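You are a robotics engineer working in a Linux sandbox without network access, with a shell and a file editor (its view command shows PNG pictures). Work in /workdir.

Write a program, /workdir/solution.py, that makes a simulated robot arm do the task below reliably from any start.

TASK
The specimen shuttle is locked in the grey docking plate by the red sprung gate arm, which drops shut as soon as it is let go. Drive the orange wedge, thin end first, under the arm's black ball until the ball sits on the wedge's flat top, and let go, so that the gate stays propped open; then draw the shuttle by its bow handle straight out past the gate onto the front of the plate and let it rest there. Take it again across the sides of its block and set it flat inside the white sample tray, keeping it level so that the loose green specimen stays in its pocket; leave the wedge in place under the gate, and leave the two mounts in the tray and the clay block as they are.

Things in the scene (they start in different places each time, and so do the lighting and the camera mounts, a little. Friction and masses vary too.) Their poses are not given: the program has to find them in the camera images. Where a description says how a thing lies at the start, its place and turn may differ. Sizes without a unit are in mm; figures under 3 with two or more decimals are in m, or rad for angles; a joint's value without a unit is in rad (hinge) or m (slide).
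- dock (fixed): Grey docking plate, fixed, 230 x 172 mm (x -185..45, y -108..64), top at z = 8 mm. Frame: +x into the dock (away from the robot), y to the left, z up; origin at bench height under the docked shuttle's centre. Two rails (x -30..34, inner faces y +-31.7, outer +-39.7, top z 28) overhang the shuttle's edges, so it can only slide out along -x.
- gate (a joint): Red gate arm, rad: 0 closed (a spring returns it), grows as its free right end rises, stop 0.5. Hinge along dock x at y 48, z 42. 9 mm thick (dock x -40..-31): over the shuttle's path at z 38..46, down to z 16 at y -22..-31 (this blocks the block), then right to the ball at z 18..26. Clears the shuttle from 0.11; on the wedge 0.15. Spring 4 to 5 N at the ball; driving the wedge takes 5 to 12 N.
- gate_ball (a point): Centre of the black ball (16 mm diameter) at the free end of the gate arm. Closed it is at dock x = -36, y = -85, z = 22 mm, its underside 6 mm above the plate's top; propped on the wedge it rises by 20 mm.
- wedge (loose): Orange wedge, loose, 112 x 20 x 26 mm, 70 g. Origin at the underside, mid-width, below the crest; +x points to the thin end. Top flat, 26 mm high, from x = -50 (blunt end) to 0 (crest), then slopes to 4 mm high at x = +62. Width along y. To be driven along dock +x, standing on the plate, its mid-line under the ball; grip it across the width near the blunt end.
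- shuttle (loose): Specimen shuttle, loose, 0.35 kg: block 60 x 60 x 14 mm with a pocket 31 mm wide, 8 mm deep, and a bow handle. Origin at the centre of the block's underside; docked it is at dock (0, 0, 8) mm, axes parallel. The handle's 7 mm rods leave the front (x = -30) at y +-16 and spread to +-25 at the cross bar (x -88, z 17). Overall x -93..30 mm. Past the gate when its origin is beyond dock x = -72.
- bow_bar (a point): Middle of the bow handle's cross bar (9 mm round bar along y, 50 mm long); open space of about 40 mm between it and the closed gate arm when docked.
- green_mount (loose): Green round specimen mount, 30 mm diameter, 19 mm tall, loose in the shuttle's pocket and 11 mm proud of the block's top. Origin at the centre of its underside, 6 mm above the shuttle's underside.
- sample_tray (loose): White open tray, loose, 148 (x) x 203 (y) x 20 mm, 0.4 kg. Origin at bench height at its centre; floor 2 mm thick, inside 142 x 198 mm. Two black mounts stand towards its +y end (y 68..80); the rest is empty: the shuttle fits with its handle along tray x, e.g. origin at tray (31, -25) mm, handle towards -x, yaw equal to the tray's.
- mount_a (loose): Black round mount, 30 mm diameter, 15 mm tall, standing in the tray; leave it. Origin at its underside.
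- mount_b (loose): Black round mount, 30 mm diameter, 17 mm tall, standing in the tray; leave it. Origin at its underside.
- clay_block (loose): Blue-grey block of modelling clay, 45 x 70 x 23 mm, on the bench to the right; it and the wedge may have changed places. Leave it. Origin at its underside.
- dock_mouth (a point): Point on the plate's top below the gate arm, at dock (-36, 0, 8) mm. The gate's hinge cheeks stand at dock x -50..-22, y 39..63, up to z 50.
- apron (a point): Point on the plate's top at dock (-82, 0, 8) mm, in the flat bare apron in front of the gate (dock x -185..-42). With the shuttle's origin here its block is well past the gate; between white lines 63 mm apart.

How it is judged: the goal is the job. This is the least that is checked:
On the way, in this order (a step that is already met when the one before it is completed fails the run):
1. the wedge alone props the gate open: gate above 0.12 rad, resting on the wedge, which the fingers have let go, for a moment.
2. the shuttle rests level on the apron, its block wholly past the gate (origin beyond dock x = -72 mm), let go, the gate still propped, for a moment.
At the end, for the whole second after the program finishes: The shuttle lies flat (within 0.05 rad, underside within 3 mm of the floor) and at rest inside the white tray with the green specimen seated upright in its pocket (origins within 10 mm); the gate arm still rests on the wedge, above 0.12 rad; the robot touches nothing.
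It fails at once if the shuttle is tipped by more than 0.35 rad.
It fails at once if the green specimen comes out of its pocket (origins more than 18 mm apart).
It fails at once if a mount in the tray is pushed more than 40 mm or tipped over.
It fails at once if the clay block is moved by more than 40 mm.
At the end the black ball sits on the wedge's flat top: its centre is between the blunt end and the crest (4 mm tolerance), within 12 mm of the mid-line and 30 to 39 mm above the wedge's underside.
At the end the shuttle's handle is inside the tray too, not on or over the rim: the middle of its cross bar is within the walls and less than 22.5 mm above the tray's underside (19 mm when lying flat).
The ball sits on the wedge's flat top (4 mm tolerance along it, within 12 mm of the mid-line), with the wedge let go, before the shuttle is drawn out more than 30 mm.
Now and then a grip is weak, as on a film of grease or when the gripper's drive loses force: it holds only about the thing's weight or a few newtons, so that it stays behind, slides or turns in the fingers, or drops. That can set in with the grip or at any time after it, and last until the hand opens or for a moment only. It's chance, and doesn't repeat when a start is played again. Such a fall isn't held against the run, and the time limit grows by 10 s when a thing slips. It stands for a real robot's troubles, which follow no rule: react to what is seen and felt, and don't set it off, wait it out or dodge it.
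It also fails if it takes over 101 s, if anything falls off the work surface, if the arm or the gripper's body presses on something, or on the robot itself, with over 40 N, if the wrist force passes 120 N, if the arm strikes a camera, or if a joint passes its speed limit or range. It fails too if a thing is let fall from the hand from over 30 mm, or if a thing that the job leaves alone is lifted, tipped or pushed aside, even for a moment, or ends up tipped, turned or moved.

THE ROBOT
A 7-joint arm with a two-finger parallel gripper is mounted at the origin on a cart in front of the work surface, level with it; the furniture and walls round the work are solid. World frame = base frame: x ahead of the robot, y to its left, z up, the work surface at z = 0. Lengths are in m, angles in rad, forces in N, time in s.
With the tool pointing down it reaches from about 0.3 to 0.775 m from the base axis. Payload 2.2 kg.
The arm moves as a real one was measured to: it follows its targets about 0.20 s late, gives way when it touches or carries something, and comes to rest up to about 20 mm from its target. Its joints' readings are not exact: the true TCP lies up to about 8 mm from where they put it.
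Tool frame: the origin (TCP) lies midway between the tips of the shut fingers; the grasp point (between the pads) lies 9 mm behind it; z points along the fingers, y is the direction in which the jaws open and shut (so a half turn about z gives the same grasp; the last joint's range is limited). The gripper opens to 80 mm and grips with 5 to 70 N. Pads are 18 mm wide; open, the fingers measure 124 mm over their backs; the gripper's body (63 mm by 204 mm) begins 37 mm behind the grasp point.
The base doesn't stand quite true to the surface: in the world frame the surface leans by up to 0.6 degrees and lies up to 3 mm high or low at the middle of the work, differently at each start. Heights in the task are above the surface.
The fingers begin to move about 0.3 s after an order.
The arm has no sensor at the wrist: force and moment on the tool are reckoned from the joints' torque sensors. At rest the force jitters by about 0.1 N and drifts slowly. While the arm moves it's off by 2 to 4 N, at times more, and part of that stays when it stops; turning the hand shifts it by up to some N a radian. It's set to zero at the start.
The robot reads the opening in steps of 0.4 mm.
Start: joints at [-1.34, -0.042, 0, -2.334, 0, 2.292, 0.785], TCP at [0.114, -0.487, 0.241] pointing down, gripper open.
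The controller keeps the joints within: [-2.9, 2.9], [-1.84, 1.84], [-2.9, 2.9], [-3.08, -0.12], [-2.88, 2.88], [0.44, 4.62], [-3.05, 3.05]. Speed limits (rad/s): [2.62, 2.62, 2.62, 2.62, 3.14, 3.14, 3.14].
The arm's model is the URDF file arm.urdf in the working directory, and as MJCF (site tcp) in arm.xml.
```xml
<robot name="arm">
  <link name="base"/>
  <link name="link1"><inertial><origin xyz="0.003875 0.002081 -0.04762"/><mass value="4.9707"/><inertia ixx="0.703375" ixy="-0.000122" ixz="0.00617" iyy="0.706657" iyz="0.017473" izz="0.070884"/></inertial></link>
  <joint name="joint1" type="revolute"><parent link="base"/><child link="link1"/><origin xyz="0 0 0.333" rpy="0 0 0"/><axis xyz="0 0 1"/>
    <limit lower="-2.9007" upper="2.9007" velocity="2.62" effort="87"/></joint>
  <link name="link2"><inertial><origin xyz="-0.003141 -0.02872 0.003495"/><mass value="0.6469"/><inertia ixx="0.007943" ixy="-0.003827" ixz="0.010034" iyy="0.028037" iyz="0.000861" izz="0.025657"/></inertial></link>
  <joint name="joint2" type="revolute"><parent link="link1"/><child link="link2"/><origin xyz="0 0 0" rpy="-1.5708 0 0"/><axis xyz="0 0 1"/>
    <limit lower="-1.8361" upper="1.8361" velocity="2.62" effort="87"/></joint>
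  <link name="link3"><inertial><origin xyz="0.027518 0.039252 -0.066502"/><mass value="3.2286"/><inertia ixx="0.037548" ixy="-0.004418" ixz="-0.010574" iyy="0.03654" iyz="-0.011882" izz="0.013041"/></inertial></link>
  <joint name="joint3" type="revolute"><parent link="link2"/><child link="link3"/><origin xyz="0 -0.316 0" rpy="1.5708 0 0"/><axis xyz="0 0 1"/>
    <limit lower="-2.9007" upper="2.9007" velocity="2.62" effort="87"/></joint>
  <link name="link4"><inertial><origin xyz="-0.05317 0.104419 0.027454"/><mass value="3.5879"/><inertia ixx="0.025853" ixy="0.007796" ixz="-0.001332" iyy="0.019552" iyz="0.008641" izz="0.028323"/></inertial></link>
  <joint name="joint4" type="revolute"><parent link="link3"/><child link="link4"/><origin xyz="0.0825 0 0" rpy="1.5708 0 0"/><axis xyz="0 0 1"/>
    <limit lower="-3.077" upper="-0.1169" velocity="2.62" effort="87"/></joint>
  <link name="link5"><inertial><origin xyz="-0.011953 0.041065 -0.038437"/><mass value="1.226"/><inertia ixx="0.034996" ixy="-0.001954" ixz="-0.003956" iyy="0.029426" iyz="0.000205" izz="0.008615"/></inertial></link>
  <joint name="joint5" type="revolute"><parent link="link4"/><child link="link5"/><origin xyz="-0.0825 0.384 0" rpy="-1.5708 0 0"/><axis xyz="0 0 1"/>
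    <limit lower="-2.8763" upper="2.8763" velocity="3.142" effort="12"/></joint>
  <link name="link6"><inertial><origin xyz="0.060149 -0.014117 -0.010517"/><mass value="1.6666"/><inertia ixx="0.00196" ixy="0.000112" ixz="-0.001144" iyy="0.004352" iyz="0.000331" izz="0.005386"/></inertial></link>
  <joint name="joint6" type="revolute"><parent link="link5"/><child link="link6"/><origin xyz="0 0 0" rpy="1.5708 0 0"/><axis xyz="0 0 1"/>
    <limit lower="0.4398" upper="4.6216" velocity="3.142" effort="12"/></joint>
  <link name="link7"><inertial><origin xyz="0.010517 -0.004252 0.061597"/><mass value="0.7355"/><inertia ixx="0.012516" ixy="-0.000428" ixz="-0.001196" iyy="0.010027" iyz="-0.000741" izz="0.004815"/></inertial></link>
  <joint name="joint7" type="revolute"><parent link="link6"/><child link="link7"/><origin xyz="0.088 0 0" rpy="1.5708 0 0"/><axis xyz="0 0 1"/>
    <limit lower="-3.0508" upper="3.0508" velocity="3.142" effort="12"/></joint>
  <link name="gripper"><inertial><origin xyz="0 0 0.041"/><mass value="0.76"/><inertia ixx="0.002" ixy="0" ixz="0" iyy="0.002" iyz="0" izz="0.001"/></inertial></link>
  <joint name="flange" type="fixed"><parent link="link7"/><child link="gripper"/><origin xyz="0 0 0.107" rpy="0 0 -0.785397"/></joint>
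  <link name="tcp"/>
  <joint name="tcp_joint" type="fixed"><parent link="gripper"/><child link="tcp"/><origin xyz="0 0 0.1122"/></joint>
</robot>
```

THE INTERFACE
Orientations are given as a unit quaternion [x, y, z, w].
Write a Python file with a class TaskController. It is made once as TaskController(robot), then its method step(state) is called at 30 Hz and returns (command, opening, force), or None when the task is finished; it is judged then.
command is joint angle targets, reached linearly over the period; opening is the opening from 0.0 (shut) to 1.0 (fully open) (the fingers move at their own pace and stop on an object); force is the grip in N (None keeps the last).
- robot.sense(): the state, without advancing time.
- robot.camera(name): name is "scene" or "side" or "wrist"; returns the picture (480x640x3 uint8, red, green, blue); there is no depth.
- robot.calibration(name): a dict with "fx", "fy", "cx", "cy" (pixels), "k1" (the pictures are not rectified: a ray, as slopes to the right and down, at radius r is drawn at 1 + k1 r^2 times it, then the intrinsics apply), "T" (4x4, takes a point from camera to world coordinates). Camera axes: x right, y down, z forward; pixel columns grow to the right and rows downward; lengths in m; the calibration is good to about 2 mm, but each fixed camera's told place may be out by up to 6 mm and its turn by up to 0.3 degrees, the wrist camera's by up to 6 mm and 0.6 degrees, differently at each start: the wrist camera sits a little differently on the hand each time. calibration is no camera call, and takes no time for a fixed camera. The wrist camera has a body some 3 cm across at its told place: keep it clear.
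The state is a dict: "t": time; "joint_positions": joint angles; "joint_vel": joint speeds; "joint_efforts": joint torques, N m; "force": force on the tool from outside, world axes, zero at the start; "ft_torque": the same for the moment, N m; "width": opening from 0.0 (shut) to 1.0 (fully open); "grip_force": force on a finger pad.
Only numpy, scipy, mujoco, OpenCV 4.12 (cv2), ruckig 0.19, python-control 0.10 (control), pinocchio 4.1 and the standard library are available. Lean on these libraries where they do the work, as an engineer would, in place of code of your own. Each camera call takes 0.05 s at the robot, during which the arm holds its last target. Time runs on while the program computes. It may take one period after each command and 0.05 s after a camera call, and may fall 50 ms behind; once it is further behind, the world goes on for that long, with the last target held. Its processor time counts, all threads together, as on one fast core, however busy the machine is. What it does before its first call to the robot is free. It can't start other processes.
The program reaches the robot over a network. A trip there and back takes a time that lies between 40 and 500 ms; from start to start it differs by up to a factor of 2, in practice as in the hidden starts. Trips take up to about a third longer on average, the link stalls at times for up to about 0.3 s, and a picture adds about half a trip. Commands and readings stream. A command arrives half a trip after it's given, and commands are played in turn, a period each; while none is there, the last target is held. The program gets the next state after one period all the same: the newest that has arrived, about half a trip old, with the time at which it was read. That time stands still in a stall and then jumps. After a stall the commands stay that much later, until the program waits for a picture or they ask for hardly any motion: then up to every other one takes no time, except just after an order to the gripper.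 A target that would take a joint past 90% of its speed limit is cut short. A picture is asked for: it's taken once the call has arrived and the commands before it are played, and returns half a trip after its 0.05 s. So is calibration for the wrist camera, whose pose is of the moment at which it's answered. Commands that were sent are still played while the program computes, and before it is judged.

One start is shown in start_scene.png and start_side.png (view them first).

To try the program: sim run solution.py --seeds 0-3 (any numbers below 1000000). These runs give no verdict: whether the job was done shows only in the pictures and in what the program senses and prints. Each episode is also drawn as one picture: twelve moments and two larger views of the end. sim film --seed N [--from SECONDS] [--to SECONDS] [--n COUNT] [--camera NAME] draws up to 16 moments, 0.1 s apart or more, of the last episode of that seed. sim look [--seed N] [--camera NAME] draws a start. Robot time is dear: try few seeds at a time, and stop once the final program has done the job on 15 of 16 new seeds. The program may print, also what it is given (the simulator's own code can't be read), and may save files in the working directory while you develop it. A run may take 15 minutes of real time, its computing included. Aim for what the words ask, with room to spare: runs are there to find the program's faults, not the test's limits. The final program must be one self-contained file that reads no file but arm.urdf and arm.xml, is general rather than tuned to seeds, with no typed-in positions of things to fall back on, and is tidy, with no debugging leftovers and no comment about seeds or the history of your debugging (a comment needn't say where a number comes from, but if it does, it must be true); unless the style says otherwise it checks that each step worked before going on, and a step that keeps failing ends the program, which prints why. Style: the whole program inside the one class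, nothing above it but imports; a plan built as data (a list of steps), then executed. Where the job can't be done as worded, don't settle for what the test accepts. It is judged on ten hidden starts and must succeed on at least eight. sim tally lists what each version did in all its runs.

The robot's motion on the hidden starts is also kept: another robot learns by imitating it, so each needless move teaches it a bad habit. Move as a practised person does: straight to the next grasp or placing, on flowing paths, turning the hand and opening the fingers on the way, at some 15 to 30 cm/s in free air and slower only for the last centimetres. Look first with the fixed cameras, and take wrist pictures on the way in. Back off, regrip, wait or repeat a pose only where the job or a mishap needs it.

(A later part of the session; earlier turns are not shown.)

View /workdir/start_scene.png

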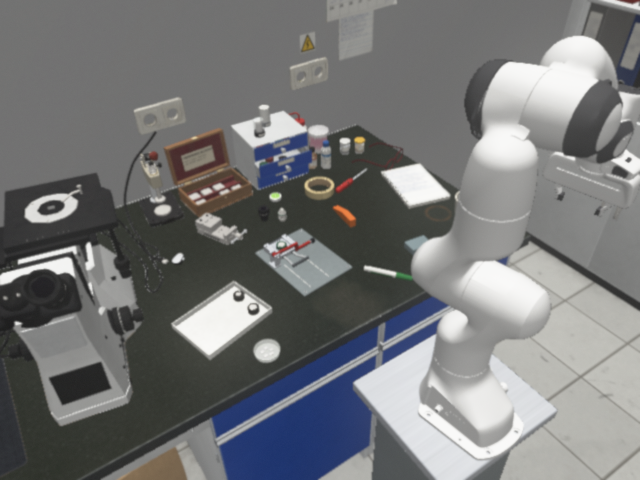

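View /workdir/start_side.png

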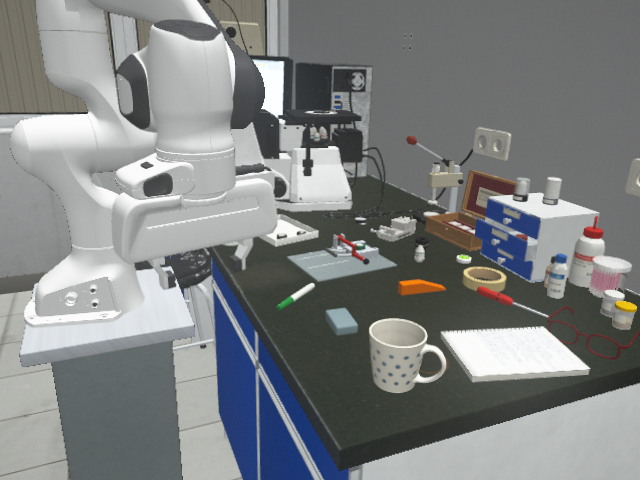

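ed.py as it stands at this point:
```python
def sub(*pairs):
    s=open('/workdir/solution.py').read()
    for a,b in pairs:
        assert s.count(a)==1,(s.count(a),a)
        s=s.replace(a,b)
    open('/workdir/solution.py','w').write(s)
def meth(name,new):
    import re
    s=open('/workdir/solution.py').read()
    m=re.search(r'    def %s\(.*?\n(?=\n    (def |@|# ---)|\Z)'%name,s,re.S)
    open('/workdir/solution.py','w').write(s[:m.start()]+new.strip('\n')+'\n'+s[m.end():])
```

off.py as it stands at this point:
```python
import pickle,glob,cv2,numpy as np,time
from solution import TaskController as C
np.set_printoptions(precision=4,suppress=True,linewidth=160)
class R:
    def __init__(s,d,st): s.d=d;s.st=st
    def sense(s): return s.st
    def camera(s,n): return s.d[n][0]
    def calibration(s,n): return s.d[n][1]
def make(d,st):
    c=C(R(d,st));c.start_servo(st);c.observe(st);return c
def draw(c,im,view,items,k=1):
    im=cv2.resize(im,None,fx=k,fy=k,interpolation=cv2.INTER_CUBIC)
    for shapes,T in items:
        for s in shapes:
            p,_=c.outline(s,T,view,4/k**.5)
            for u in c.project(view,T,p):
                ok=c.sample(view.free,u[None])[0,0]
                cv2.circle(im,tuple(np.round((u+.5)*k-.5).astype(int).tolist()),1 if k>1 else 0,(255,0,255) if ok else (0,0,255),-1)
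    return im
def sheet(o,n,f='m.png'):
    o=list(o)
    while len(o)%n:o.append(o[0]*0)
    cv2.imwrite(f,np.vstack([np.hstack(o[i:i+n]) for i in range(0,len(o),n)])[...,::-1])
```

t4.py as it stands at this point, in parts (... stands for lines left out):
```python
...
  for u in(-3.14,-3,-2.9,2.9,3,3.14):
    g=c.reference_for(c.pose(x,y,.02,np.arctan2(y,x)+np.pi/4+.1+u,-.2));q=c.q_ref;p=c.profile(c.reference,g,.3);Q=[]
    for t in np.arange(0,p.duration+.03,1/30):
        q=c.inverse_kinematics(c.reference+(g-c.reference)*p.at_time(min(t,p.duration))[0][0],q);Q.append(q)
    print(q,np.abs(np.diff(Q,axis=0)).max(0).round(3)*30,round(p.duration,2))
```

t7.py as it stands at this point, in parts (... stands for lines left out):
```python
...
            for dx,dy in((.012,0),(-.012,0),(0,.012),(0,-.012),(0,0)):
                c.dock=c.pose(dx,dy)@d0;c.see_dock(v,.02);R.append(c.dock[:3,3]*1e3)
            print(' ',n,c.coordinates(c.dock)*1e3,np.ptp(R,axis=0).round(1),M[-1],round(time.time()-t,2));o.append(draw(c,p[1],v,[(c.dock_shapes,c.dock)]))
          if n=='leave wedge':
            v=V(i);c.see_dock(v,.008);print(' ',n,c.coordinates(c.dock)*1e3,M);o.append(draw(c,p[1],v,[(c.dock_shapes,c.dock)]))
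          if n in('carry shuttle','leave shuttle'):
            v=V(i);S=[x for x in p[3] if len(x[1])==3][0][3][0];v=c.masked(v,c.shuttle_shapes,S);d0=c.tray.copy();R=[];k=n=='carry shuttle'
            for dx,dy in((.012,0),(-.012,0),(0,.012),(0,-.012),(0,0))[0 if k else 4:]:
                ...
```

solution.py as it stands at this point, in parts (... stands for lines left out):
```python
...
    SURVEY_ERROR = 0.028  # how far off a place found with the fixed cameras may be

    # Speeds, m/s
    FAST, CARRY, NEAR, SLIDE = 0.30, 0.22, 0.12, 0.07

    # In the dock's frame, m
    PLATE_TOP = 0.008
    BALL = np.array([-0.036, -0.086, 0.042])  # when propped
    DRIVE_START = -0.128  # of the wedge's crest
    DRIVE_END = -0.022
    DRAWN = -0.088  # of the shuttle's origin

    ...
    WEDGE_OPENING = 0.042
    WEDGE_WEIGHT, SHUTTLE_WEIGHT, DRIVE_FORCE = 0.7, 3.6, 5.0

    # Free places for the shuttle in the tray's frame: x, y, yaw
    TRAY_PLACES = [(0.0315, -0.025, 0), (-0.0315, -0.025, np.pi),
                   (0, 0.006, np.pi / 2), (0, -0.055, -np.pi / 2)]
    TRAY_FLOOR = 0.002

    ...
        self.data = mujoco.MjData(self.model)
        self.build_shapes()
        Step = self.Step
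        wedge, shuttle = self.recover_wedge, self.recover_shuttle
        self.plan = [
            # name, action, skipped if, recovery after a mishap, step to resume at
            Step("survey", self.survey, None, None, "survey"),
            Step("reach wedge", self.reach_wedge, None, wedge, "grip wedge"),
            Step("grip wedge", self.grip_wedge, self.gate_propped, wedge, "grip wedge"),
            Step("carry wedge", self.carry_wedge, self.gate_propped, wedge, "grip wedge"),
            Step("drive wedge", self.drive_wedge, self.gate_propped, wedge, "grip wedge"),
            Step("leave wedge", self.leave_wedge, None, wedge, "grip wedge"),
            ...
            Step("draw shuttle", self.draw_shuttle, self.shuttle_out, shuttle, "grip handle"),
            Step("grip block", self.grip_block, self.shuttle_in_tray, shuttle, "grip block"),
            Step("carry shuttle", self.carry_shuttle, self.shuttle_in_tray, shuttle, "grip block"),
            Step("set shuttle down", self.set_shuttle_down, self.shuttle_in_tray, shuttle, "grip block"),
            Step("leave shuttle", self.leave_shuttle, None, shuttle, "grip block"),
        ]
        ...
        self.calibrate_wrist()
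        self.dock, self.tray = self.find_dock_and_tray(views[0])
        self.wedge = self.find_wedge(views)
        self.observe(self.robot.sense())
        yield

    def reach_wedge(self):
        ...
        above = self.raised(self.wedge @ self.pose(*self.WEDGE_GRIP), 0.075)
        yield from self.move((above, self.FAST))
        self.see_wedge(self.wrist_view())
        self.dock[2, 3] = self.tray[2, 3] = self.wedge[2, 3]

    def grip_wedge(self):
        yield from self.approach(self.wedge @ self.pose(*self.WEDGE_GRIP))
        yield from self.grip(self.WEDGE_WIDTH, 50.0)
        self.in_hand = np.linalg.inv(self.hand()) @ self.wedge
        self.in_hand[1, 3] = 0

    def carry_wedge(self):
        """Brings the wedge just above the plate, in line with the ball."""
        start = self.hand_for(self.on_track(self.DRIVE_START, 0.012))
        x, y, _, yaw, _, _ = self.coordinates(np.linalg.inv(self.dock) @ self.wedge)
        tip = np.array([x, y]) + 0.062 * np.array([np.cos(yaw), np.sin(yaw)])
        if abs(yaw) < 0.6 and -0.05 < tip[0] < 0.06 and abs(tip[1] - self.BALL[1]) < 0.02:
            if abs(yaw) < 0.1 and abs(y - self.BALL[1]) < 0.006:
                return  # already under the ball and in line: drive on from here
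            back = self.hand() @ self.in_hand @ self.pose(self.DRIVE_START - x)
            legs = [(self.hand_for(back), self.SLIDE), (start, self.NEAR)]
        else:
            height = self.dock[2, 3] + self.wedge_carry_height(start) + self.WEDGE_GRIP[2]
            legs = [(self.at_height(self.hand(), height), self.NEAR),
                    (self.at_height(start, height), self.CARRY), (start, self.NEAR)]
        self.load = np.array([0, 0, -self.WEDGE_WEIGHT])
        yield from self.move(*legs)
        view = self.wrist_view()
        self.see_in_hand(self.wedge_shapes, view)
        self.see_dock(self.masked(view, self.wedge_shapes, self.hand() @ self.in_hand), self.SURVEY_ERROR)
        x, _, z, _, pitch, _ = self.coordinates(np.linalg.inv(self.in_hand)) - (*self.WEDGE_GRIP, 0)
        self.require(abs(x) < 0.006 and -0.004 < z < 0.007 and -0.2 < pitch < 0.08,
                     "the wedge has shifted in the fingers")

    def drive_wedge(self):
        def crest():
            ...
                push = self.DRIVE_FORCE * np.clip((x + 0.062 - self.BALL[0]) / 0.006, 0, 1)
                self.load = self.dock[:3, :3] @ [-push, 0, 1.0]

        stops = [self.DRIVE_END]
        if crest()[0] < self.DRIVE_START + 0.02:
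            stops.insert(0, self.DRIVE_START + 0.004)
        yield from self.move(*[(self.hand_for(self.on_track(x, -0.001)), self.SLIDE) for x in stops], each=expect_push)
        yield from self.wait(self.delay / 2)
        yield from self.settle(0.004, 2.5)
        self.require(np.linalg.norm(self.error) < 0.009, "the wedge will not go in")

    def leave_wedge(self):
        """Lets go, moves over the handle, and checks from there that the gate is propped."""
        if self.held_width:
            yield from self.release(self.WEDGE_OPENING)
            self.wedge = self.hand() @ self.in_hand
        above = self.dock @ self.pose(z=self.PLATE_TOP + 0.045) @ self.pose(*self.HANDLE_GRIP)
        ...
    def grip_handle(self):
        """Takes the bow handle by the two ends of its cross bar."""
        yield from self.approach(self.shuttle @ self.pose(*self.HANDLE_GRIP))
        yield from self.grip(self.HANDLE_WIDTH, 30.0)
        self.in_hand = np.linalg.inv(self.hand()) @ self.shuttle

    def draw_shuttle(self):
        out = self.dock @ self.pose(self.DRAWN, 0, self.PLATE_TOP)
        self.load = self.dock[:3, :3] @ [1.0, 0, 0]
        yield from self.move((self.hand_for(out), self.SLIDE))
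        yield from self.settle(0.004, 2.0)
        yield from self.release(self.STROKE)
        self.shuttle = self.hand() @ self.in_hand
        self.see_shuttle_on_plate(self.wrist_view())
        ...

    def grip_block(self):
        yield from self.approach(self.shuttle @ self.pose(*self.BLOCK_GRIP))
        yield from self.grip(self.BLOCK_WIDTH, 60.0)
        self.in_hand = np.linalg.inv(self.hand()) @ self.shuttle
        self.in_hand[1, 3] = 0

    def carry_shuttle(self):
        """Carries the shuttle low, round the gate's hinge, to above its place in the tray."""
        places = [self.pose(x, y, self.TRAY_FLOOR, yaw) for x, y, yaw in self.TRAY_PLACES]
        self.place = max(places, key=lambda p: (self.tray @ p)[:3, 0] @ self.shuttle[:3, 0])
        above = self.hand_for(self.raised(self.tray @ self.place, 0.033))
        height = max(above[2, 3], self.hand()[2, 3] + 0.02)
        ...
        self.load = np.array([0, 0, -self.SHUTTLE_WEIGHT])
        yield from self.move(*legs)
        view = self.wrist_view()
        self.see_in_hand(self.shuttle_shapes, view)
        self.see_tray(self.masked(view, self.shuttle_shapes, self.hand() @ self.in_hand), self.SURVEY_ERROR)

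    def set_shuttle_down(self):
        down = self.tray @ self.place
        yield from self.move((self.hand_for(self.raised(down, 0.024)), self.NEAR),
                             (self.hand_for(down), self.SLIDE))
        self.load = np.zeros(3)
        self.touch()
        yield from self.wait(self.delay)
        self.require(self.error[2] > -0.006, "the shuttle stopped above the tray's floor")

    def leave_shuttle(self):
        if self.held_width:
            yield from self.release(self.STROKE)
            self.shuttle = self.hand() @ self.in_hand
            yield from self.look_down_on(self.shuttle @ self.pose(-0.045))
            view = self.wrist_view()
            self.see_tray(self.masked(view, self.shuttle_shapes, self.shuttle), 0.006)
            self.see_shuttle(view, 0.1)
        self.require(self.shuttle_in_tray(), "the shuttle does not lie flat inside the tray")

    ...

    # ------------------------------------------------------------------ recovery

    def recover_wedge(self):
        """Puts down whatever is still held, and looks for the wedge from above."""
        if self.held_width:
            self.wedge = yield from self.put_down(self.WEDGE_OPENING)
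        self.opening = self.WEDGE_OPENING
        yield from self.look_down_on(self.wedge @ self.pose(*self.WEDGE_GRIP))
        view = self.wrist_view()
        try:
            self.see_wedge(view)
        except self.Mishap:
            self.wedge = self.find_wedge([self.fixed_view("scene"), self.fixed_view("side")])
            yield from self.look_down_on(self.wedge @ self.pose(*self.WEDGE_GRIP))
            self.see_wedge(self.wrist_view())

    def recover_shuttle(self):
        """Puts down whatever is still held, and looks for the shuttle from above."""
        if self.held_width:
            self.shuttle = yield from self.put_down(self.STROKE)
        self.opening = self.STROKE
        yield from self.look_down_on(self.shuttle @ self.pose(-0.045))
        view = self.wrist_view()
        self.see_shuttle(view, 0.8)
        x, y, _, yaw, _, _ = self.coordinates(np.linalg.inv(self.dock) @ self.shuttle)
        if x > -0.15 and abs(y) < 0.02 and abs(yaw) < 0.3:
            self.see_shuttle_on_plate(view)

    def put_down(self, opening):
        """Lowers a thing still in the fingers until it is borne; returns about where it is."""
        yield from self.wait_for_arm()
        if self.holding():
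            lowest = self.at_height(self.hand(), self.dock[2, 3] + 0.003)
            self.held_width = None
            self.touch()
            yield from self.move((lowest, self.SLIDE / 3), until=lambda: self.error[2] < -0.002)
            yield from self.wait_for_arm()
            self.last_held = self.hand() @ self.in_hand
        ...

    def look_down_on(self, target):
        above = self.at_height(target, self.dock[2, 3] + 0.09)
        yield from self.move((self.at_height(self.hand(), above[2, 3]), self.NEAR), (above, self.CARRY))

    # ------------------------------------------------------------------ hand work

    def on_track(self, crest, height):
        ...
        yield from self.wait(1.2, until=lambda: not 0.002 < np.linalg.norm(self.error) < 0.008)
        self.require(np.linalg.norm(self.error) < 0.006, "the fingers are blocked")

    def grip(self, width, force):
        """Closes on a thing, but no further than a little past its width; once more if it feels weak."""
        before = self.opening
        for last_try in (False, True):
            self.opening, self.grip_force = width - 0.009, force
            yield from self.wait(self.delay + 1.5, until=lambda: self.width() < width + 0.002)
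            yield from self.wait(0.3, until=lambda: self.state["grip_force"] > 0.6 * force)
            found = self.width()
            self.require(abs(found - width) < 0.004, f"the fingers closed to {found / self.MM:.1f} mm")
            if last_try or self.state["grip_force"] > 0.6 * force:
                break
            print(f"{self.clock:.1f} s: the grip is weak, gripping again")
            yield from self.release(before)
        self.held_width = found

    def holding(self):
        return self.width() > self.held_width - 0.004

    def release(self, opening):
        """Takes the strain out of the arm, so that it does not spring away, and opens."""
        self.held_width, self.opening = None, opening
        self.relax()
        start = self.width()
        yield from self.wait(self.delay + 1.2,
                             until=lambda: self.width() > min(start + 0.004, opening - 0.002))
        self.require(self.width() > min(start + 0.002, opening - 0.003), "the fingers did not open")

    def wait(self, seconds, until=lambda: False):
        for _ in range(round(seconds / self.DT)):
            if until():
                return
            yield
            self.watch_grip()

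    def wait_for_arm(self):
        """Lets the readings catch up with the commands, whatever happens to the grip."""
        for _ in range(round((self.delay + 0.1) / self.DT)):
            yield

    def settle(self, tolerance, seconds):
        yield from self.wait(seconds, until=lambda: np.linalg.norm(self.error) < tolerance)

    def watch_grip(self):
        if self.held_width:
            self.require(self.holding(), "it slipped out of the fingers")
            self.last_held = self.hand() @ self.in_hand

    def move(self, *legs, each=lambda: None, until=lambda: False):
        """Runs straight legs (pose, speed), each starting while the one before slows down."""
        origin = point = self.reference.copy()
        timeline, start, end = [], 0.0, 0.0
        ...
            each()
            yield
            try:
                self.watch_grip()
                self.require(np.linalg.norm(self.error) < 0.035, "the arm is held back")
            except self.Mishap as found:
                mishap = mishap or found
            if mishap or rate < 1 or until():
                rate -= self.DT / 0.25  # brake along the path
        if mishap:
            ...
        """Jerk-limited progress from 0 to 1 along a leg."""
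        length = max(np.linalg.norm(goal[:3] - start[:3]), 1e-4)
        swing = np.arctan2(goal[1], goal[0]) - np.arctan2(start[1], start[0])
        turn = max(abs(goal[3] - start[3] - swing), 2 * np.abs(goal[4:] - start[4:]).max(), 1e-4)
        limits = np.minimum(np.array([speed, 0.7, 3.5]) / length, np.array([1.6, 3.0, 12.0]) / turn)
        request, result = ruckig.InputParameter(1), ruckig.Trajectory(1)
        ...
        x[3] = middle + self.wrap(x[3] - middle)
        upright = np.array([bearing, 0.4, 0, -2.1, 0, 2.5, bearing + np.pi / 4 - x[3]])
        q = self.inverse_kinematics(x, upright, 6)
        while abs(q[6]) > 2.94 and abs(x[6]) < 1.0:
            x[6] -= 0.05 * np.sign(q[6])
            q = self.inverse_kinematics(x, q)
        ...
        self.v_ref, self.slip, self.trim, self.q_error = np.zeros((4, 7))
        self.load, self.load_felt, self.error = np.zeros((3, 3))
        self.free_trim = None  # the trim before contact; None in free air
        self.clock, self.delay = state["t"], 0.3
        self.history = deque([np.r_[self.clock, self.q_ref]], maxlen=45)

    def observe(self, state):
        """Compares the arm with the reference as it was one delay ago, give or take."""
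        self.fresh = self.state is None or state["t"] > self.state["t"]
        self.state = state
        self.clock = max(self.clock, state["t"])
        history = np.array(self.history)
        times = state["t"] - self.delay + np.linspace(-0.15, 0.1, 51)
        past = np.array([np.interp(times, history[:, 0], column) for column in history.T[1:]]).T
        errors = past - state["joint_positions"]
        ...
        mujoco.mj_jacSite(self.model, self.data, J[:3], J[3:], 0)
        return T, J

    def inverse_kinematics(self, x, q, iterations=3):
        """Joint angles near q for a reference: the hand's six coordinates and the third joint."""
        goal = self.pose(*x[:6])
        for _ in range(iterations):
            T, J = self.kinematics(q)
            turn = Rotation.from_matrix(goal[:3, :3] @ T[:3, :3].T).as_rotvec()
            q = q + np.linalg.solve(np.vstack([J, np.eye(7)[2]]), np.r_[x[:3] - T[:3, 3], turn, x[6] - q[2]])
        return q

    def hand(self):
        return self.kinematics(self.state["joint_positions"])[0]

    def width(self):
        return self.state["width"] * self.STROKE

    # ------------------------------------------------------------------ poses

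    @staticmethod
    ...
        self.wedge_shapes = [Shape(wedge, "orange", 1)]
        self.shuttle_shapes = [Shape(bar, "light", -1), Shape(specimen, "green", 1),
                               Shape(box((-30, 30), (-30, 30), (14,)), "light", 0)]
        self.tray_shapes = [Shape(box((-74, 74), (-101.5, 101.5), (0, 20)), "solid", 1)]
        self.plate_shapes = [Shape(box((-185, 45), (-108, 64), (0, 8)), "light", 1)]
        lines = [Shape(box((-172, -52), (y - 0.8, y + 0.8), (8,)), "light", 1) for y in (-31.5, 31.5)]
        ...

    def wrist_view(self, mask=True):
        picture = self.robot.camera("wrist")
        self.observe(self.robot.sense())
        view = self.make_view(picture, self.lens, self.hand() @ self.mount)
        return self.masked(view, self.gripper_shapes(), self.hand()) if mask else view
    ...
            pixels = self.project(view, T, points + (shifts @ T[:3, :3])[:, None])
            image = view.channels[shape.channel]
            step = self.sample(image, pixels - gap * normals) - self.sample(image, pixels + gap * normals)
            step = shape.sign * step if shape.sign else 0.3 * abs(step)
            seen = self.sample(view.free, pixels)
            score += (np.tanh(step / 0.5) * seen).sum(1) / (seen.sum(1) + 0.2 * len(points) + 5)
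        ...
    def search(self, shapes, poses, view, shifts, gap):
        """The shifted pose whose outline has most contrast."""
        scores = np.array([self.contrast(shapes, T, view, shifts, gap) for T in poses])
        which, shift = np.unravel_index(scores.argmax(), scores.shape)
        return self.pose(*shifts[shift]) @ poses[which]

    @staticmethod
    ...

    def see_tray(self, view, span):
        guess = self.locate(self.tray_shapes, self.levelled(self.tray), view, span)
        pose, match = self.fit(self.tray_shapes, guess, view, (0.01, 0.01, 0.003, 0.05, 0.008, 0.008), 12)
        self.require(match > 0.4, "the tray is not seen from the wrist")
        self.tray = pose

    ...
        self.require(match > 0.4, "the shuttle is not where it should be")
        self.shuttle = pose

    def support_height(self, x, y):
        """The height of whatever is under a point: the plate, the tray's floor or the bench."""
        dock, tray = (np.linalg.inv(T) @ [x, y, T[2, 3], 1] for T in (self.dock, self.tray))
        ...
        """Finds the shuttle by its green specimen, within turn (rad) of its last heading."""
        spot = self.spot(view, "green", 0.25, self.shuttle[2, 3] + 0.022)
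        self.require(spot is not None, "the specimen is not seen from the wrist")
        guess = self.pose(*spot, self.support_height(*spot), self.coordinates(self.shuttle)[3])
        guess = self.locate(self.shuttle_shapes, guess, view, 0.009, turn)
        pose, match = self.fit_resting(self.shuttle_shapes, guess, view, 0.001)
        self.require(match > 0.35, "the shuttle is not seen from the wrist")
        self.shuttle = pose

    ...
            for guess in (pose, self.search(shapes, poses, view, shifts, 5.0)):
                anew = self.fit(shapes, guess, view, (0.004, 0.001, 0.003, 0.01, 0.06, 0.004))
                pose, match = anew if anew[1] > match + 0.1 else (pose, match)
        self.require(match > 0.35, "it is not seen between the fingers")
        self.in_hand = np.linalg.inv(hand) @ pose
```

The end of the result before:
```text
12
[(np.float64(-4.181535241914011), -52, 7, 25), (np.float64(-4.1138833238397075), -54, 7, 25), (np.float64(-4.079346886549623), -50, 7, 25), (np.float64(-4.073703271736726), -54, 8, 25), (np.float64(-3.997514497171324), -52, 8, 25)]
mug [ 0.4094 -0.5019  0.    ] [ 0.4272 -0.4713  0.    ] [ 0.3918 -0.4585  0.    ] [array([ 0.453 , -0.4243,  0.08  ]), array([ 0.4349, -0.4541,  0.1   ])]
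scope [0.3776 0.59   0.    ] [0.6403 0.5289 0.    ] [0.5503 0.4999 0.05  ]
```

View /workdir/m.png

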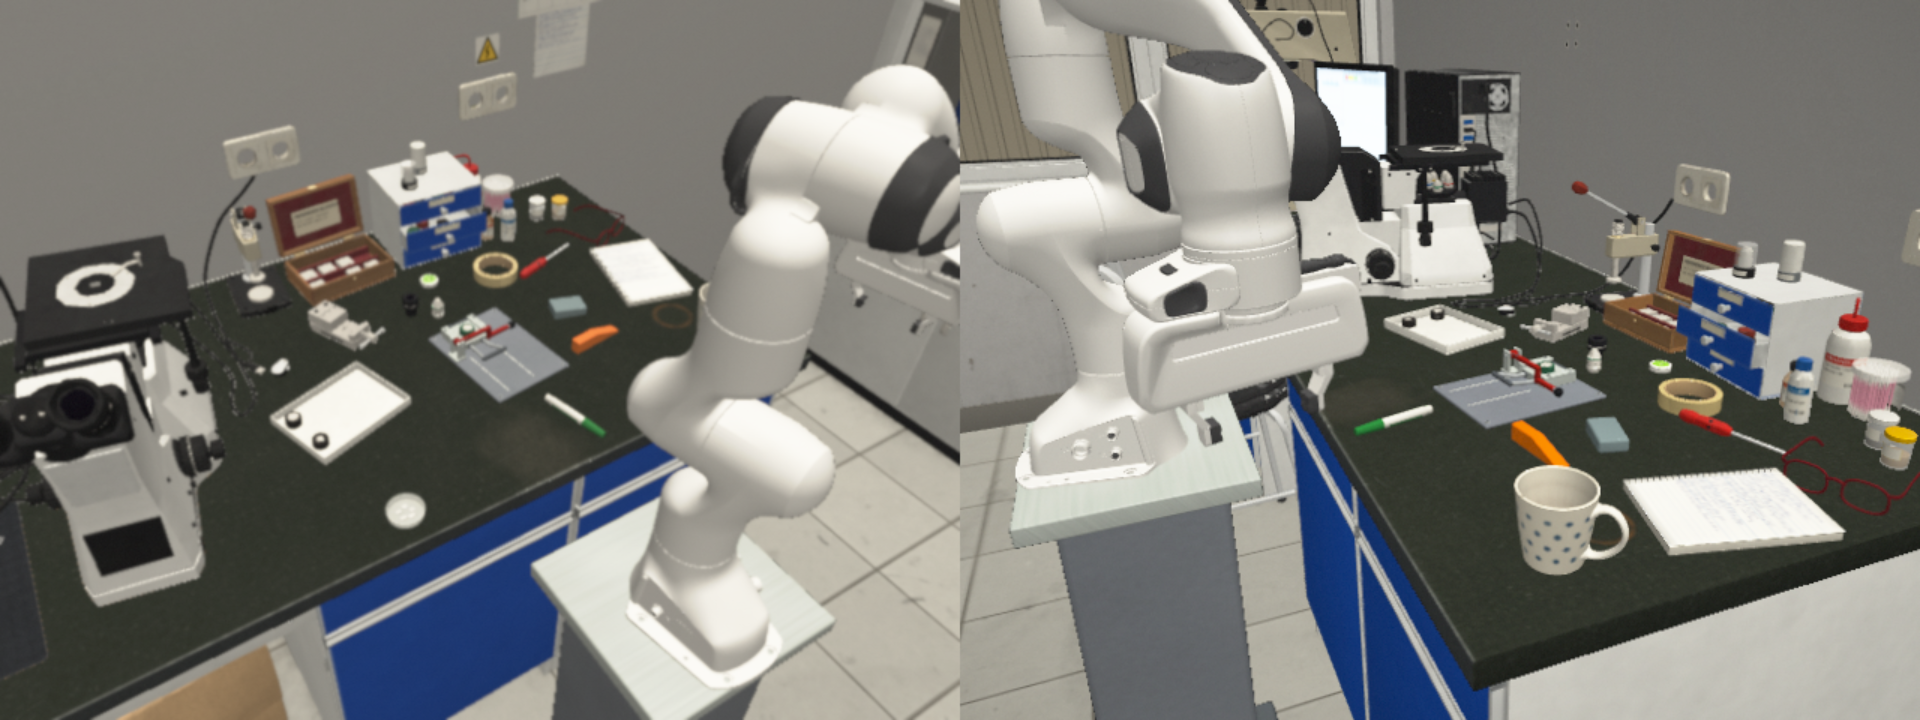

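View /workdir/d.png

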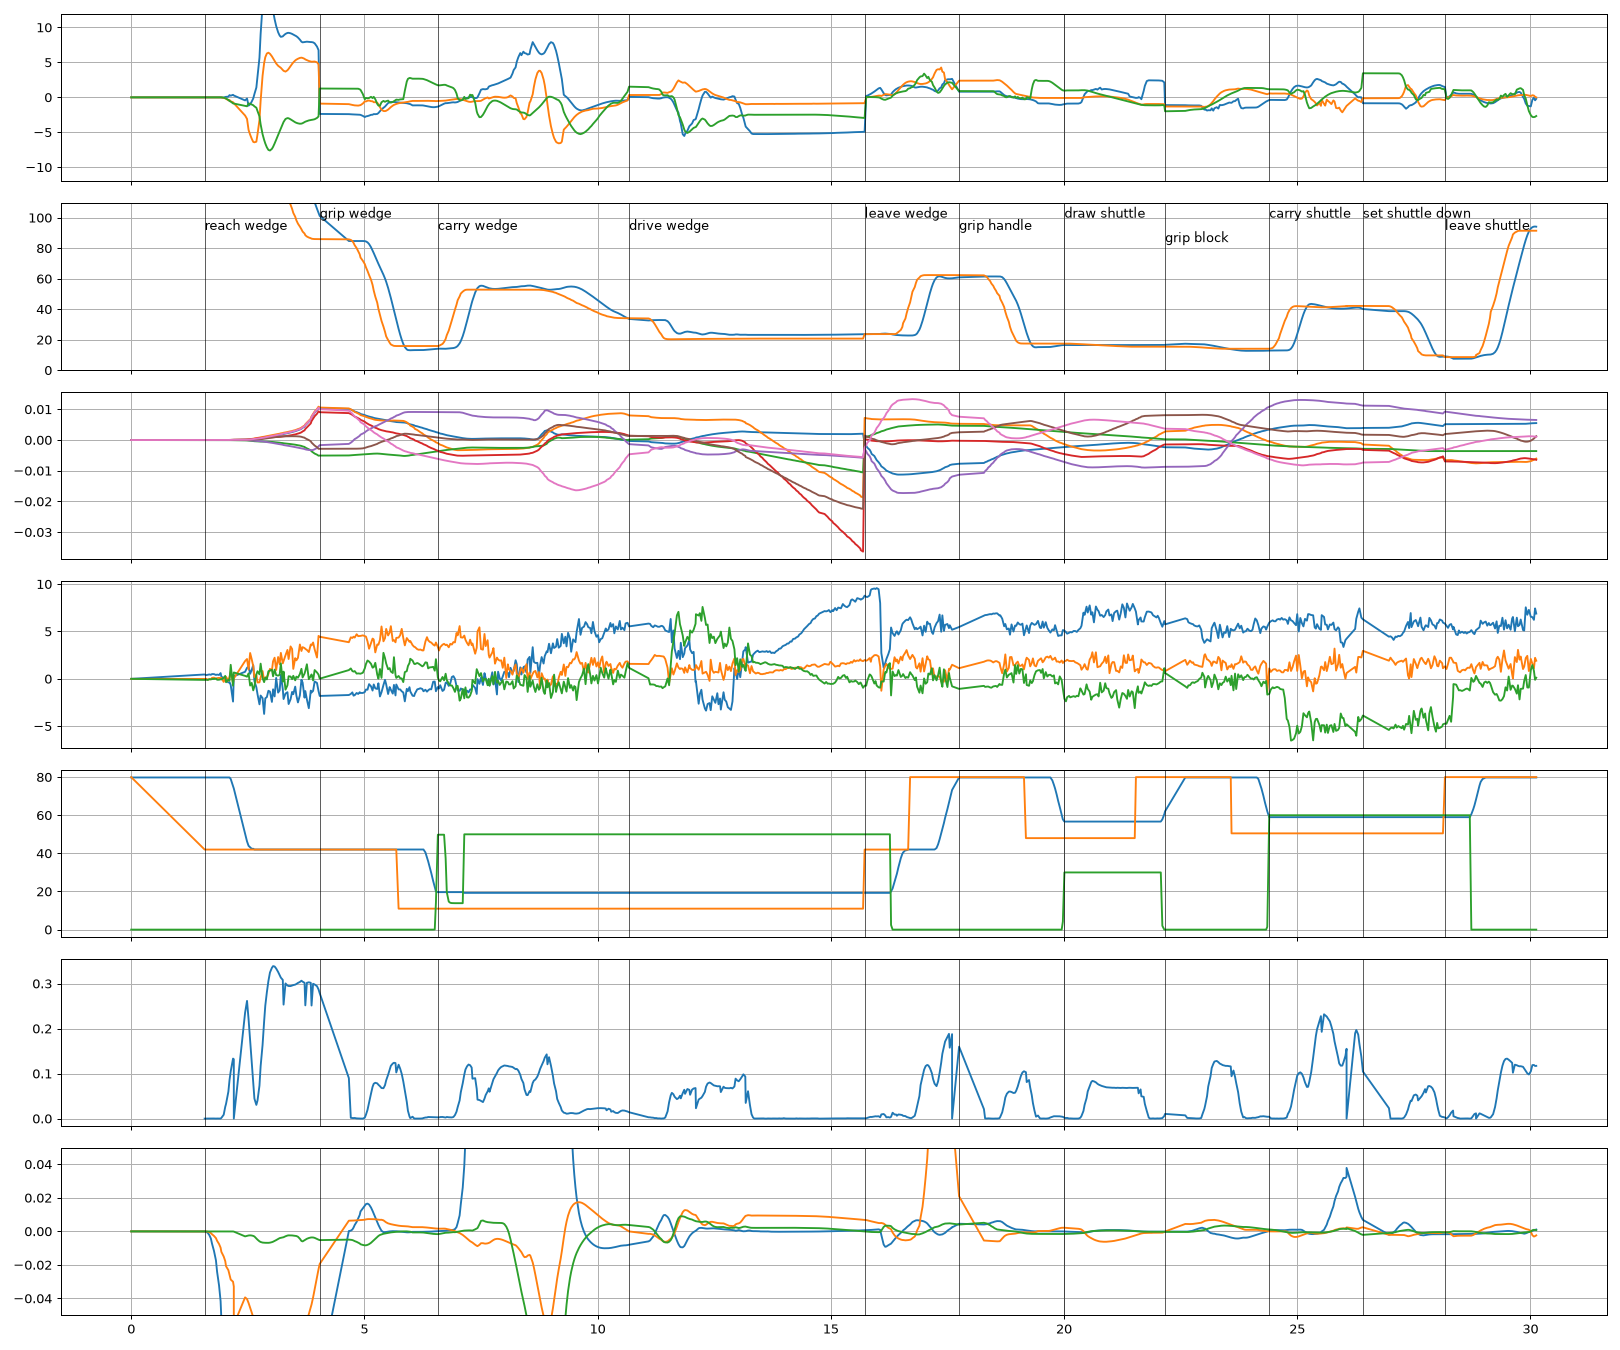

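```bash
cd /workdir; python - <<'E'
from ed import *
meth('inverse_kinematics','''
    def inverse_kinematics(self, x, q, iterations=3):
        """Joint angles near q for a reference: the hand's six coordinates and the elbow's swing.

        The spare freedom holds joint 3 near that swing and joint 5 near zero; either alone is
        singular somewhere over the bench.
        """
        goal = self.pose(*x[:6])
        spare = np.eye(7)[[2, 4]] * [[1.0], [0.5]]
        for _ in range(iterations):
            T, J = self.kinematics(q)
            miss = np.r_[x[:3] - T[:3, 3], Rotation.from_matrix(goal[:3, :3] @ T[:3, :3].T).as_rotvec()]
            wish = [x[6], 0] - spare @ q
            q = q + np.linalg.lstsq(np.vstack([1000 * J, spare]), np.r_[1000 * miss, wish], rcond=None)[0]
        return q
''')
meth('recover_wedge','''
    def recover_wedge(self):
        """Goes on if the wedge is still well held; else puts it down and looks for it from above."""
        yield from self.stand_still()
        if self.holding() and not self.near_ball(self.hand() @ self.in_hand):
            seen = self.see_in_hand(self.wedge_shapes, self.wrist_view())
            if seen and self.wedge_well_held() and not self.grip_is_weak():
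                return
            yield from self.move((self.at_height(self.hand_for_wedge_rest(), self.reference[2]), self.NEAR))
        if self.held_width:
            self.wedge = yield from self.put_down(self.WEDGE_OPENING)
        self.opening = self.WEDGE_OPENING
        yield from self.look_down_on(self.wedge @ self.pose(-0.015) @ self.pose(*self.WEDGE_GRIP), 0.11)
        try:
            self.see_wedge(self.wrist_view())
        except self.Mishap:
            self.wedge = self.find_wedge([self.fixed_view("scene"), self.fixed_view("side")])
            yield from self.look_down_on(self.wedge @ self.pose(*self.WEDGE_GRIP), 0.09)
            self.see_wedge(self.wrist_view())

    def hand_for_wedge_rest(self):
        """Where a drooping wedge can be set down flat without dragging its tip up the plate's edge."""
        tip = self.hand() @ self.in_hand @ [0.062, 0, 0, 1]
        rest = self.on_track(self.DRIVE_START, 0) if self.over_plate(*tip[:2]) else self.wedge
        return rest @ self.pose(*self.WEDGE_GRIP)
''')
meth('put_down','''
    def stand_still(self):
        """Lets the readings catch up with the commands, and stops straining against anything."""
        for _ in range(round((self.delay + self.slack) / self.DT)):
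            yield
        if np.linalg.norm(self.error) > 0.005 or self.free_trim is not None:
            self.free_trim = np.zeros(7)
            self.relax()

    def put_down(self, opening):
        """Lowers a thing still in the fingers until it is borne; returns about where it is."""
        if self.holding():
            self.held_width = None
            self.touch()
            lowest = self.at_height(self.hand(), self.dock[2, 3] + 0.003)
            yield from self.move((lowest, self.TOUCH), until=lambda: self.error[2] < -0.004)
            yield from self.stand_still()
            self.last_held = self.hand() @ self.in_hand
        yield from self.release(opening)
        x, y, _, yaw, _, _ = self.coordinates(self.last_held)
        return self.pose(x, y, self.support_height(x, y), yaw)
''')
meth('look_down_on','''
    def look_down_on(self, target, height):
        above = self.at_height(target, self.dock[2, 3] + height)
        yield from self.move((self.at_height(self.hand(), above[2, 3]), self.NEAR), (above, self.CARRY))
''')
meth('wait_for_arm','XXX')
meth('carry_wedge','''
    def carry_wedge(self):
        """Brings the wedge just above the plate, in line with the ball."""
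        start = self.hand_for(self.on_track(self.DRIVE_START, 0.012))
        held = self.hand() @ self.in_hand
        x, y, _, yaw, _, _ = self.coordinates(np.linalg.inv(self.dock) @ held)
        if self.near_ball(held):
            if abs(yaw) < 0.1 and abs(y - self.BALL[1]) < 0.006:
                return  # in line already: drive on from here
            legs = [(self.hand_for(held @ self.pose(self.DRIVE_START - x)), self.SLIDE), (start, self.SLIDE)]
        elif np.linalg.norm(self.hand()[:2, 3] - start[:2, 3]) < 0.02 and abs(yaw) < 0.2:
            legs = [(self.at_height(self.hand(), start[2, 3]), self.NEAR), (start, self.NEAR)]
        else:
            height = self.dock[2, 3] + self.wedge_carry_height(start) + self.WEDGE_GRIP[2]
            legs = [(self.at_height(self.hand(), height), self.NEAR),
                    (self.at_height(start, height), self.CARRY), (start, self.NEAR)]
        self.load = np.array([0, 0, -self.WEDGE_WEIGHT])
        yield from self.move(*legs, give=0.012, each=lambda: self.require(not self.grip_is_weak(), "the grip went weak"))
        view = self.wrist_view()
        seen = self.see_in_hand(self.wedge_shapes, view)
        self.see_dock(self.masked(view, self.wedge_shapes, self.hand() @ self.in_hand), self.SURVEY_ERROR)
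        self.require(seen and self.wedge_well_held(), "the wedge has shifted in the fingers")
''')
meth('holding','''
    def holding(self):
        return self.held_width is not None and self.width() > self.held_width - 0.004

    def grip_is_weak(self):
        return self.state["grip_force"] < 0.6 * self.grip_force

    def wedge_well_held(self):
        x, _, z, _, pitch, _ = self.coordinates(np.linalg.inv(self.in_hand)) - (*self.WEDGE_GRIP, 0)
        return abs(x) < 0.006 and -0.005 < z < 0.007 and -0.15 < pitch < 0.1

    def near_ball(self, wedge):
        """Whether the wedge's thin end is under the ball or about to be."""
        x, y, _, yaw, _, _ = self.coordinates(np.linalg.inv(self.dock) @ wedge)
        x, y = x + 0.062 * np.cos(yaw), y + 0.062 * np.sin(yaw)
        on_plate = wedge[2, 3] < self.dock[2, 3] + self.PLATE_TOP + 0.006
        return on_plate and abs(yaw) < 0.6 and -0.05 < x < 0.07 and abs(y - self.BALL[1]) < 0.02
''')
meth('support_height','''
    def over_plate(self, x, y):
        x, y, _, _ = np.linalg.inv(self.dock) @ [x, y, self.dock[2, 3], 1]
        return -0.185 < x < 0.045 and -0.108 < y < 0.064

    def support_height(self, x, y):
        """The height of whatever is under a point: the plate, the tray's floor or the bench."""
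        if self.over_plate(x, y):
            return self.dock[2, 3] + self.PLATE_TOP
        x, y, _, _ = np.linalg.inv(self.tray) @ [x, y, self.tray[2, 3], 1]
        return self.tray[2, 3] + self.TRAY_FLOOR if abs(x) < 0.074 and abs(y) < 0.1015 else self.dock[2, 3]
''')
meth('set_shuttle_down','''
    def set_shuttle_down(self):
        down = self.tray @ self.place
        stops = ((0.025, self.NEAR), (0.005, self.SLIDE), (0, self.TOUCH))
        yield from self.move(*[(self.hand_for(self.raised(down, height)), speed) for height, speed in stops])
        self.load = np.zeros(3)
        self.touch()
        yield from self.wait(self.delay)
        self.require(self.error[2] > -0.008, "the shuttle stopped above the tray's floor")
''')
sub(("XXX\n\n",""),
("self.at_height(self.hand(), above[2, 3]), self.NEAR), (above, self.CARRY))\n\n    # ---","self.at_height(self.hand(), above[2, 3]), self.NEAR), (above, self.CARRY))\n\n    # ---"),
("""        if self.held_width:
            self.shuttle = yield""","""        yield from self.stand_still()
        if self.held_width:
            self.shuttle = yield"""),
("""        yield from self.look_down_on(self.shuttle @ self.pose(-0.045))
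        view = self.wrist_view()
        self.see_shuttle(view, 0.8)
""","""        yield from self.look_down_on(self.shuttle @ self.pose(-0.045), 0.11)
        view = self.wrist_view()
        self.see_shuttle(view, 0.8)
"""),
("self.look_down_on(self.shuttle @ self.pose(-0.045))","self.look_down_on(self.shuttle @ self.pose(-0.045), 0.09)"),
("self.masked(view, self.shuttle_shapes, self.shuttle), 0.006)","self.masked(view, self.shuttle_shapes, self.shuttle), 0.02)"),
("FAST, CARRY, NEAR, SLIDE = 0.30, 0.22, 0.12, 0.07","FAST, CARRY, NEAR, SLIDE, TOUCH = 0.30, 0.22, 0.12, 0.07, 0.03"),
("DRIVE_END = -0.022","DRIVE_END = -0.024"),
("""    # Free places for the shuttle in the tray's frame: x, y, yaw
    TRAY_PLACES = [(0.0315, -0.025, 0), (-0.0315, -0.025, np.pi),
                   (0, 0.006, np.pi / 2), (0, -0.055, -np.pi / 2)]""","""    # Free places for the shuttle in the tray's frame (x, y, yaw), each with a wall in the wrist camera's view
    TRAY_PLACES = [(0.0315, -0.025, 0), (-0.0315, -0.025, np.pi), (0, -0.055, -np.pi / 2)]"""),
('Step("grip wedge", self.grip_wedge, self.gate_propped,','Step("grip wedge", self.grip_wedge, lambda: self.holding() or self.gate_propped(),'),
("""        stops = [self.DRIVE_END]
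        if crest()[0] < self.DRIVE_START + 0.02:
            stops.insert(0, self.DRIVE_START + 0.004)
        yield from self.move(*[(self.hand_for(self.on_track(x, -0.001)), self.SLIDE) for x in stops], each=expect_push)
        yield from self.wait(self.delay / 2)
        yield from self.settle(0.004, 2.5)
        self.require(np.linalg.norm(self.error) < 0.009, "the wedge will not go in")
""","""        def shortfall():
            return self.error @ self.dock[:3, 0]

        stops = [(self.DRIVE_END, -0.001, self.SLIDE)]
        if crest()[2] > self.PLATE_TOP + 0.004 and crest()[0] < self.DRIVE_START + 0.035:
            stops = [(self.DRIVE_START, 0.004, self.SLIDE), (self.DRIVE_START + 0.004, -0.001, self.TOUCH)] + stops
        yield from self.move(*[(self.hand_for(self.on_track(x, z)), speed) for x, z, speed in stops], each=expect_push)
        yield from self.wait(self.delay / 2)
        yield from self.wait(2.5, until=lambda: shortfall() < 0.003)
        self.require(shortfall() < 0.007, "the wedge will not go in")
"""),
("""        yield from self.settle(0.004, 2.0)
""","""        yield from self.wait(2.0, until=lambda: self.error @ self.dock[:3, 0] > -0.004)
"""),
("""    def settle(self, tolerance, seconds):
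        yield from self.wait(seconds, until=lambda: np.linalg.norm(self.error) < tolerance)

""",""),
("""        self.place = max(""","""        self.tray[2, 3] = self.dock[2, 3] + 0.001
        self.place = max("""),
("""        self.see_in_hand(self.shuttle_shapes, view)
        self.see_tray(self.masked(view, self.shuttle_shapes, self.hand() @ self.in_hand), self.SURVEY_ERROR)
""","""        self.require(self.see_in_hand(self.shuttle_shapes, view), "the shuttle is not seen between the fingers")
        self.see_tray(self.masked(view, self.shuttle_shapes, self.hand() @ self.in_hand), self.SURVEY_ERROR)
"""),
("""        self.require(match > 0.35, "it is not seen between the fingers")
        self.in_hand = np.linalg.inv(hand) @ pose
""","""        if match > 0.35:
            self.in_hand = np.linalg.inv(hand) @ pose
        return match > 0.35
"""),
("""        self.dock[2, 3] = self.tray[2, 3] = self.wedge[2, 3]""","""        self.dock[2, 3] = self.wedge[2, 3]"""),
("""(0.01, 0.01, 0.003, 0.05, 0.008, 0.008), 12)
        self.require(match > 0.4, "the tray""","""(0.01, 0.01, 0.001, 0.05, 0.005, 0.005), 12)
        self.require(match > 0.65, "the tray"""),
("""        which, shift = np.unravel_index(scores.argmax(), scores.shape)
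        return self.pose""","""        scores -= 2.0 * np.linalg.norm(shifts, axis=1)  # stay put along a line that the picture leaves open
        which, shift = np.unravel_index(scores.argmax(), scores.shape)
        return self.pose"""),
("""    def move(self, *legs, each=lambda: None, until=lambda: False):
        \"\"\"Runs straight legs (pose, speed), each starting while the one before slows down.\"\"\"""",
"""    def move(self, *legs, give=0.03, each=lambda: None, until=lambda: False):
        \"\"\"Runs straight legs (pose, speed), each starting while the one before slows down.

        Brakes if the grip is lost or the arm is pushed further than give off its path.
        \"\"\""""),
("""            each()
            yield
            try:
                self.watch_grip()
                self.require(np.linalg.norm(self.error) < 0.035, "the arm is held back")
""","""            yield
            try:
                self.watch_grip()
                each()
                self.require(np.linalg.norm(self.error) < give, "the arm is held back")
"""),
("""until=lambda: self.state["grip_force"] > 0.6 * force)""","until=lambda: not self.grip_is_weak())"),
("""last_try or self.state["grip_force"] > 0.6 * force:""","last_try or not self.grip_is_weak():"),
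("""        self.held_width = found
""","""        self.held_width = found
        self.last_held = thing
        self.in_hand = np.linalg.inv(self.hand()) @ thing
        self.in_hand[1, 3] = 0  # the pads centre it
"""),
("def grip(self, width, force):","def grip(self, thing, width, force):"),
("""self.grip(self.WEDGE_WIDTH, 50.0)
        self.in_hand = np.linalg.inv(self.hand()) @ self.wedge
        self.in_hand[1, 3] = 0
""","self.grip(self.wedge, self.WEDGE_WIDTH, 60.0)\n"),
("""self.grip(self.HANDLE_WIDTH, 30.0)
        self.in_hand = np.linalg.inv(self.hand()) @ self.shuttle
""","self.grip(self.shuttle, self.HANDLE_WIDTH, 30.0)\n"),
("""self.grip(self.BLOCK_WIDTH, 60.0)
        self.in_hand = np.linalg.inv(self.hand()) @ self.shuttle
        self.in_hand[1, 3] = 0
""","self.grip(self.shuttle, self.BLOCK_WIDTH, 60.0)\n"),
("""        self.clock, self.delay = state["t"], 0.3
""","""        self.clock, self.delay, self.slack = state["t"], 0.3, 0.15
"""),
("maxlen=45","maxlen=60"),
("""    def observe(self, state):
        \"\"\"Compares the arm with the reference as it was one delay ago, give or take.\"\"\"
        self.fresh = self.state is None or state["t"] > self.state["t"]
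""","""    def observe(self, state, after_picture=False):
        \"\"\"Compares the arm with the reference as it was one delay ago, give or take the slack.

        A stall of the link makes the commands that much later, until the next picture.
        \"\"\"
        gap = state["t"] - self.state["t"] if self.state else self.DT
        self.fresh = gap > 0
        if after_picture:
            self.slack = 0.15
        elif gap > 2.5 * self.DT:
            self.slack = min(self.slack + gap, 0.6)
"""),
("np.linspace(-0.15, 0.1, 51)","np.arange(-self.slack, 0.1, 0.005)"),
("""        self.observe(self.robot.sense())
        yield
""","""        self.observe(self.robot.sense(), after_picture=True)
        yield
"""),
("""        self.observe(self.robot.sense())
        view""","""        self.observe(self.robot.sense(), after_picture=True)
        view"""),
("abs(x[6]) < 1.0","abs(x[6]) < 1.5"),
("2 * np.abs(goal[4:] - start[4:]).max()","1.5 * np.abs(goal[4:] - start[4:]).max()"),
("""        self.tray_shapes =""","""        hoop = 3.5 * ring[:, ::-1]
        bends = np.array([(-34, 16, 7), (-52, 16, 7), (-84, 24, 16)])
        self.rod_shapes = [Shape(np.vstack([hoop + end * [1, side, 1] for end in bends[i:i + 2]]) * MM, "light", 0)
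                           for side in (-1, 1) for i in (0, 1)]
        self.tray_shapes ="""),
("""        guess = self.locate(self.shuttle_shapes, guess, view, 0.009, turn)
        pose, match = self.fit_resting(self.shuttle_shapes, guess, view, 0.001)
""","""        shapes = self.shuttle_shapes + self.rod_shapes
        pose, match = self.fit_resting(shapes, self.locate(shapes, guess, view, 0.009, turn), view, 0.001)
"""),
("else 0.3 * abs(step)","else 0.6 * abs(step)"),
)
E
python t4.py | sed -n '1,6p;19,24p'; python - <<'E'
from off import *
d=pickle.load(open(sorted(glob.glob('data/f*'))[0],'rb'));c=make(d,d['st'])
# sweep for IK smoothness near the wrist singularity
worst=0
rng=np.random.default_rng(0)
for k in range(150):
    A=c.pose(rng.uniform(.37,.7),rng.uniform(-.37,-.15),.05,rng.uniform(-3.14,3.14),-.2);B=c.pose(rng.uniform(.37,.53),rng.uniform(-.22,-.02),.05,rng.uniform(-.15,.15),rng.uniform(-.35,-.1),rng.uniform(-.02,.02))
    if np.hypot(*A[:2,3])>.75: continue
    c.start_servo(d['st']);q=c.q_ref
    for T,s in((A,.3),(B,.22),(B@c.pose(pitch=.2),.1)):
        g=c.reference_for(T);p=c.profile(c.reference,g,s);Q=[q]
        for t in np.arange(0,p.duration+.03,1/30):
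            q=c.inverse_kinematics(c.reference+(g-c.reference)*p.at_time(min(t,p.duration))[0][0],q);Q.append(q)
        c.reference=g;Q=np.array(Q);v=np.abs(np.diff(Q,axis=0)).max(0)*30
        if v[:6].max()>1.3 or v[6]>1.95 or (Q>c.JOINT_HIGH-.04).any() or (Q<c.JOINT_LOW+.04).any(): print(g,q,v)
# seed with the handle on the rim
for f in ('data/r1799221496.798.pkl','data/r1799221474.804.pkl'):
  log,pics,cal,mount=pickle.load(open(f,'rb'))
  print([(x[0],round(float(x[3][1]),2),round(c.coordinates(x[3][0])[4],3)) for x in pics[4][3]])
E
cat > t10.py <<'E'
from off import *
o=[];I=np.linalg.inv
for f in sorted(glob.glob('data/r*')):
    log,pics,cal,mount=pickle.load(open(f,'rb'))
    d={n:(im,cal[n]) for n,im,_,_ in pics[:3]};c=make(d,pics[2][2]);list(c.survey())
    of=c.fit;M=[]
    def fit(*a,**k):
        r=of(*a,**k);M.append(round(float(r[1]),2));return r
    c.fit=fit
    for i,p in enumerate(pics):
        n=p[3][0][0] if p[3] else '';M.clear()
        if n=='leave wedge': c.dock=p[3][0][3][0]
        if n=='leave shuttle':
            d['wrist']=(p[1],);c.robot.st=p[2];v=c.wrist_view();c.shuttle=c.hand()@c.pose(.045,0,-.087);c.tray[2,3]=c.dock[2,3]+.001
            try: c.see_tray(c.masked(v,c.shuttle_shapes,c.shuttle),.02);c.see_shuttle(v,.8);print(f,c.coordinates(I(c.tray)@c.shuttle)*1e3,M,c.shuttle_in_tray())
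            except c.Mishap as e: print(f,e,M)
            o.append(draw(c,p[1],v,[(c.tray_shapes,c.tray),(c.shuttle_shapes+c.rod_shapes,c.shuttle)]))
sheet(o[-9:],3)
E
python t10.py; python t7.py | grep -E "carry|!!"
```

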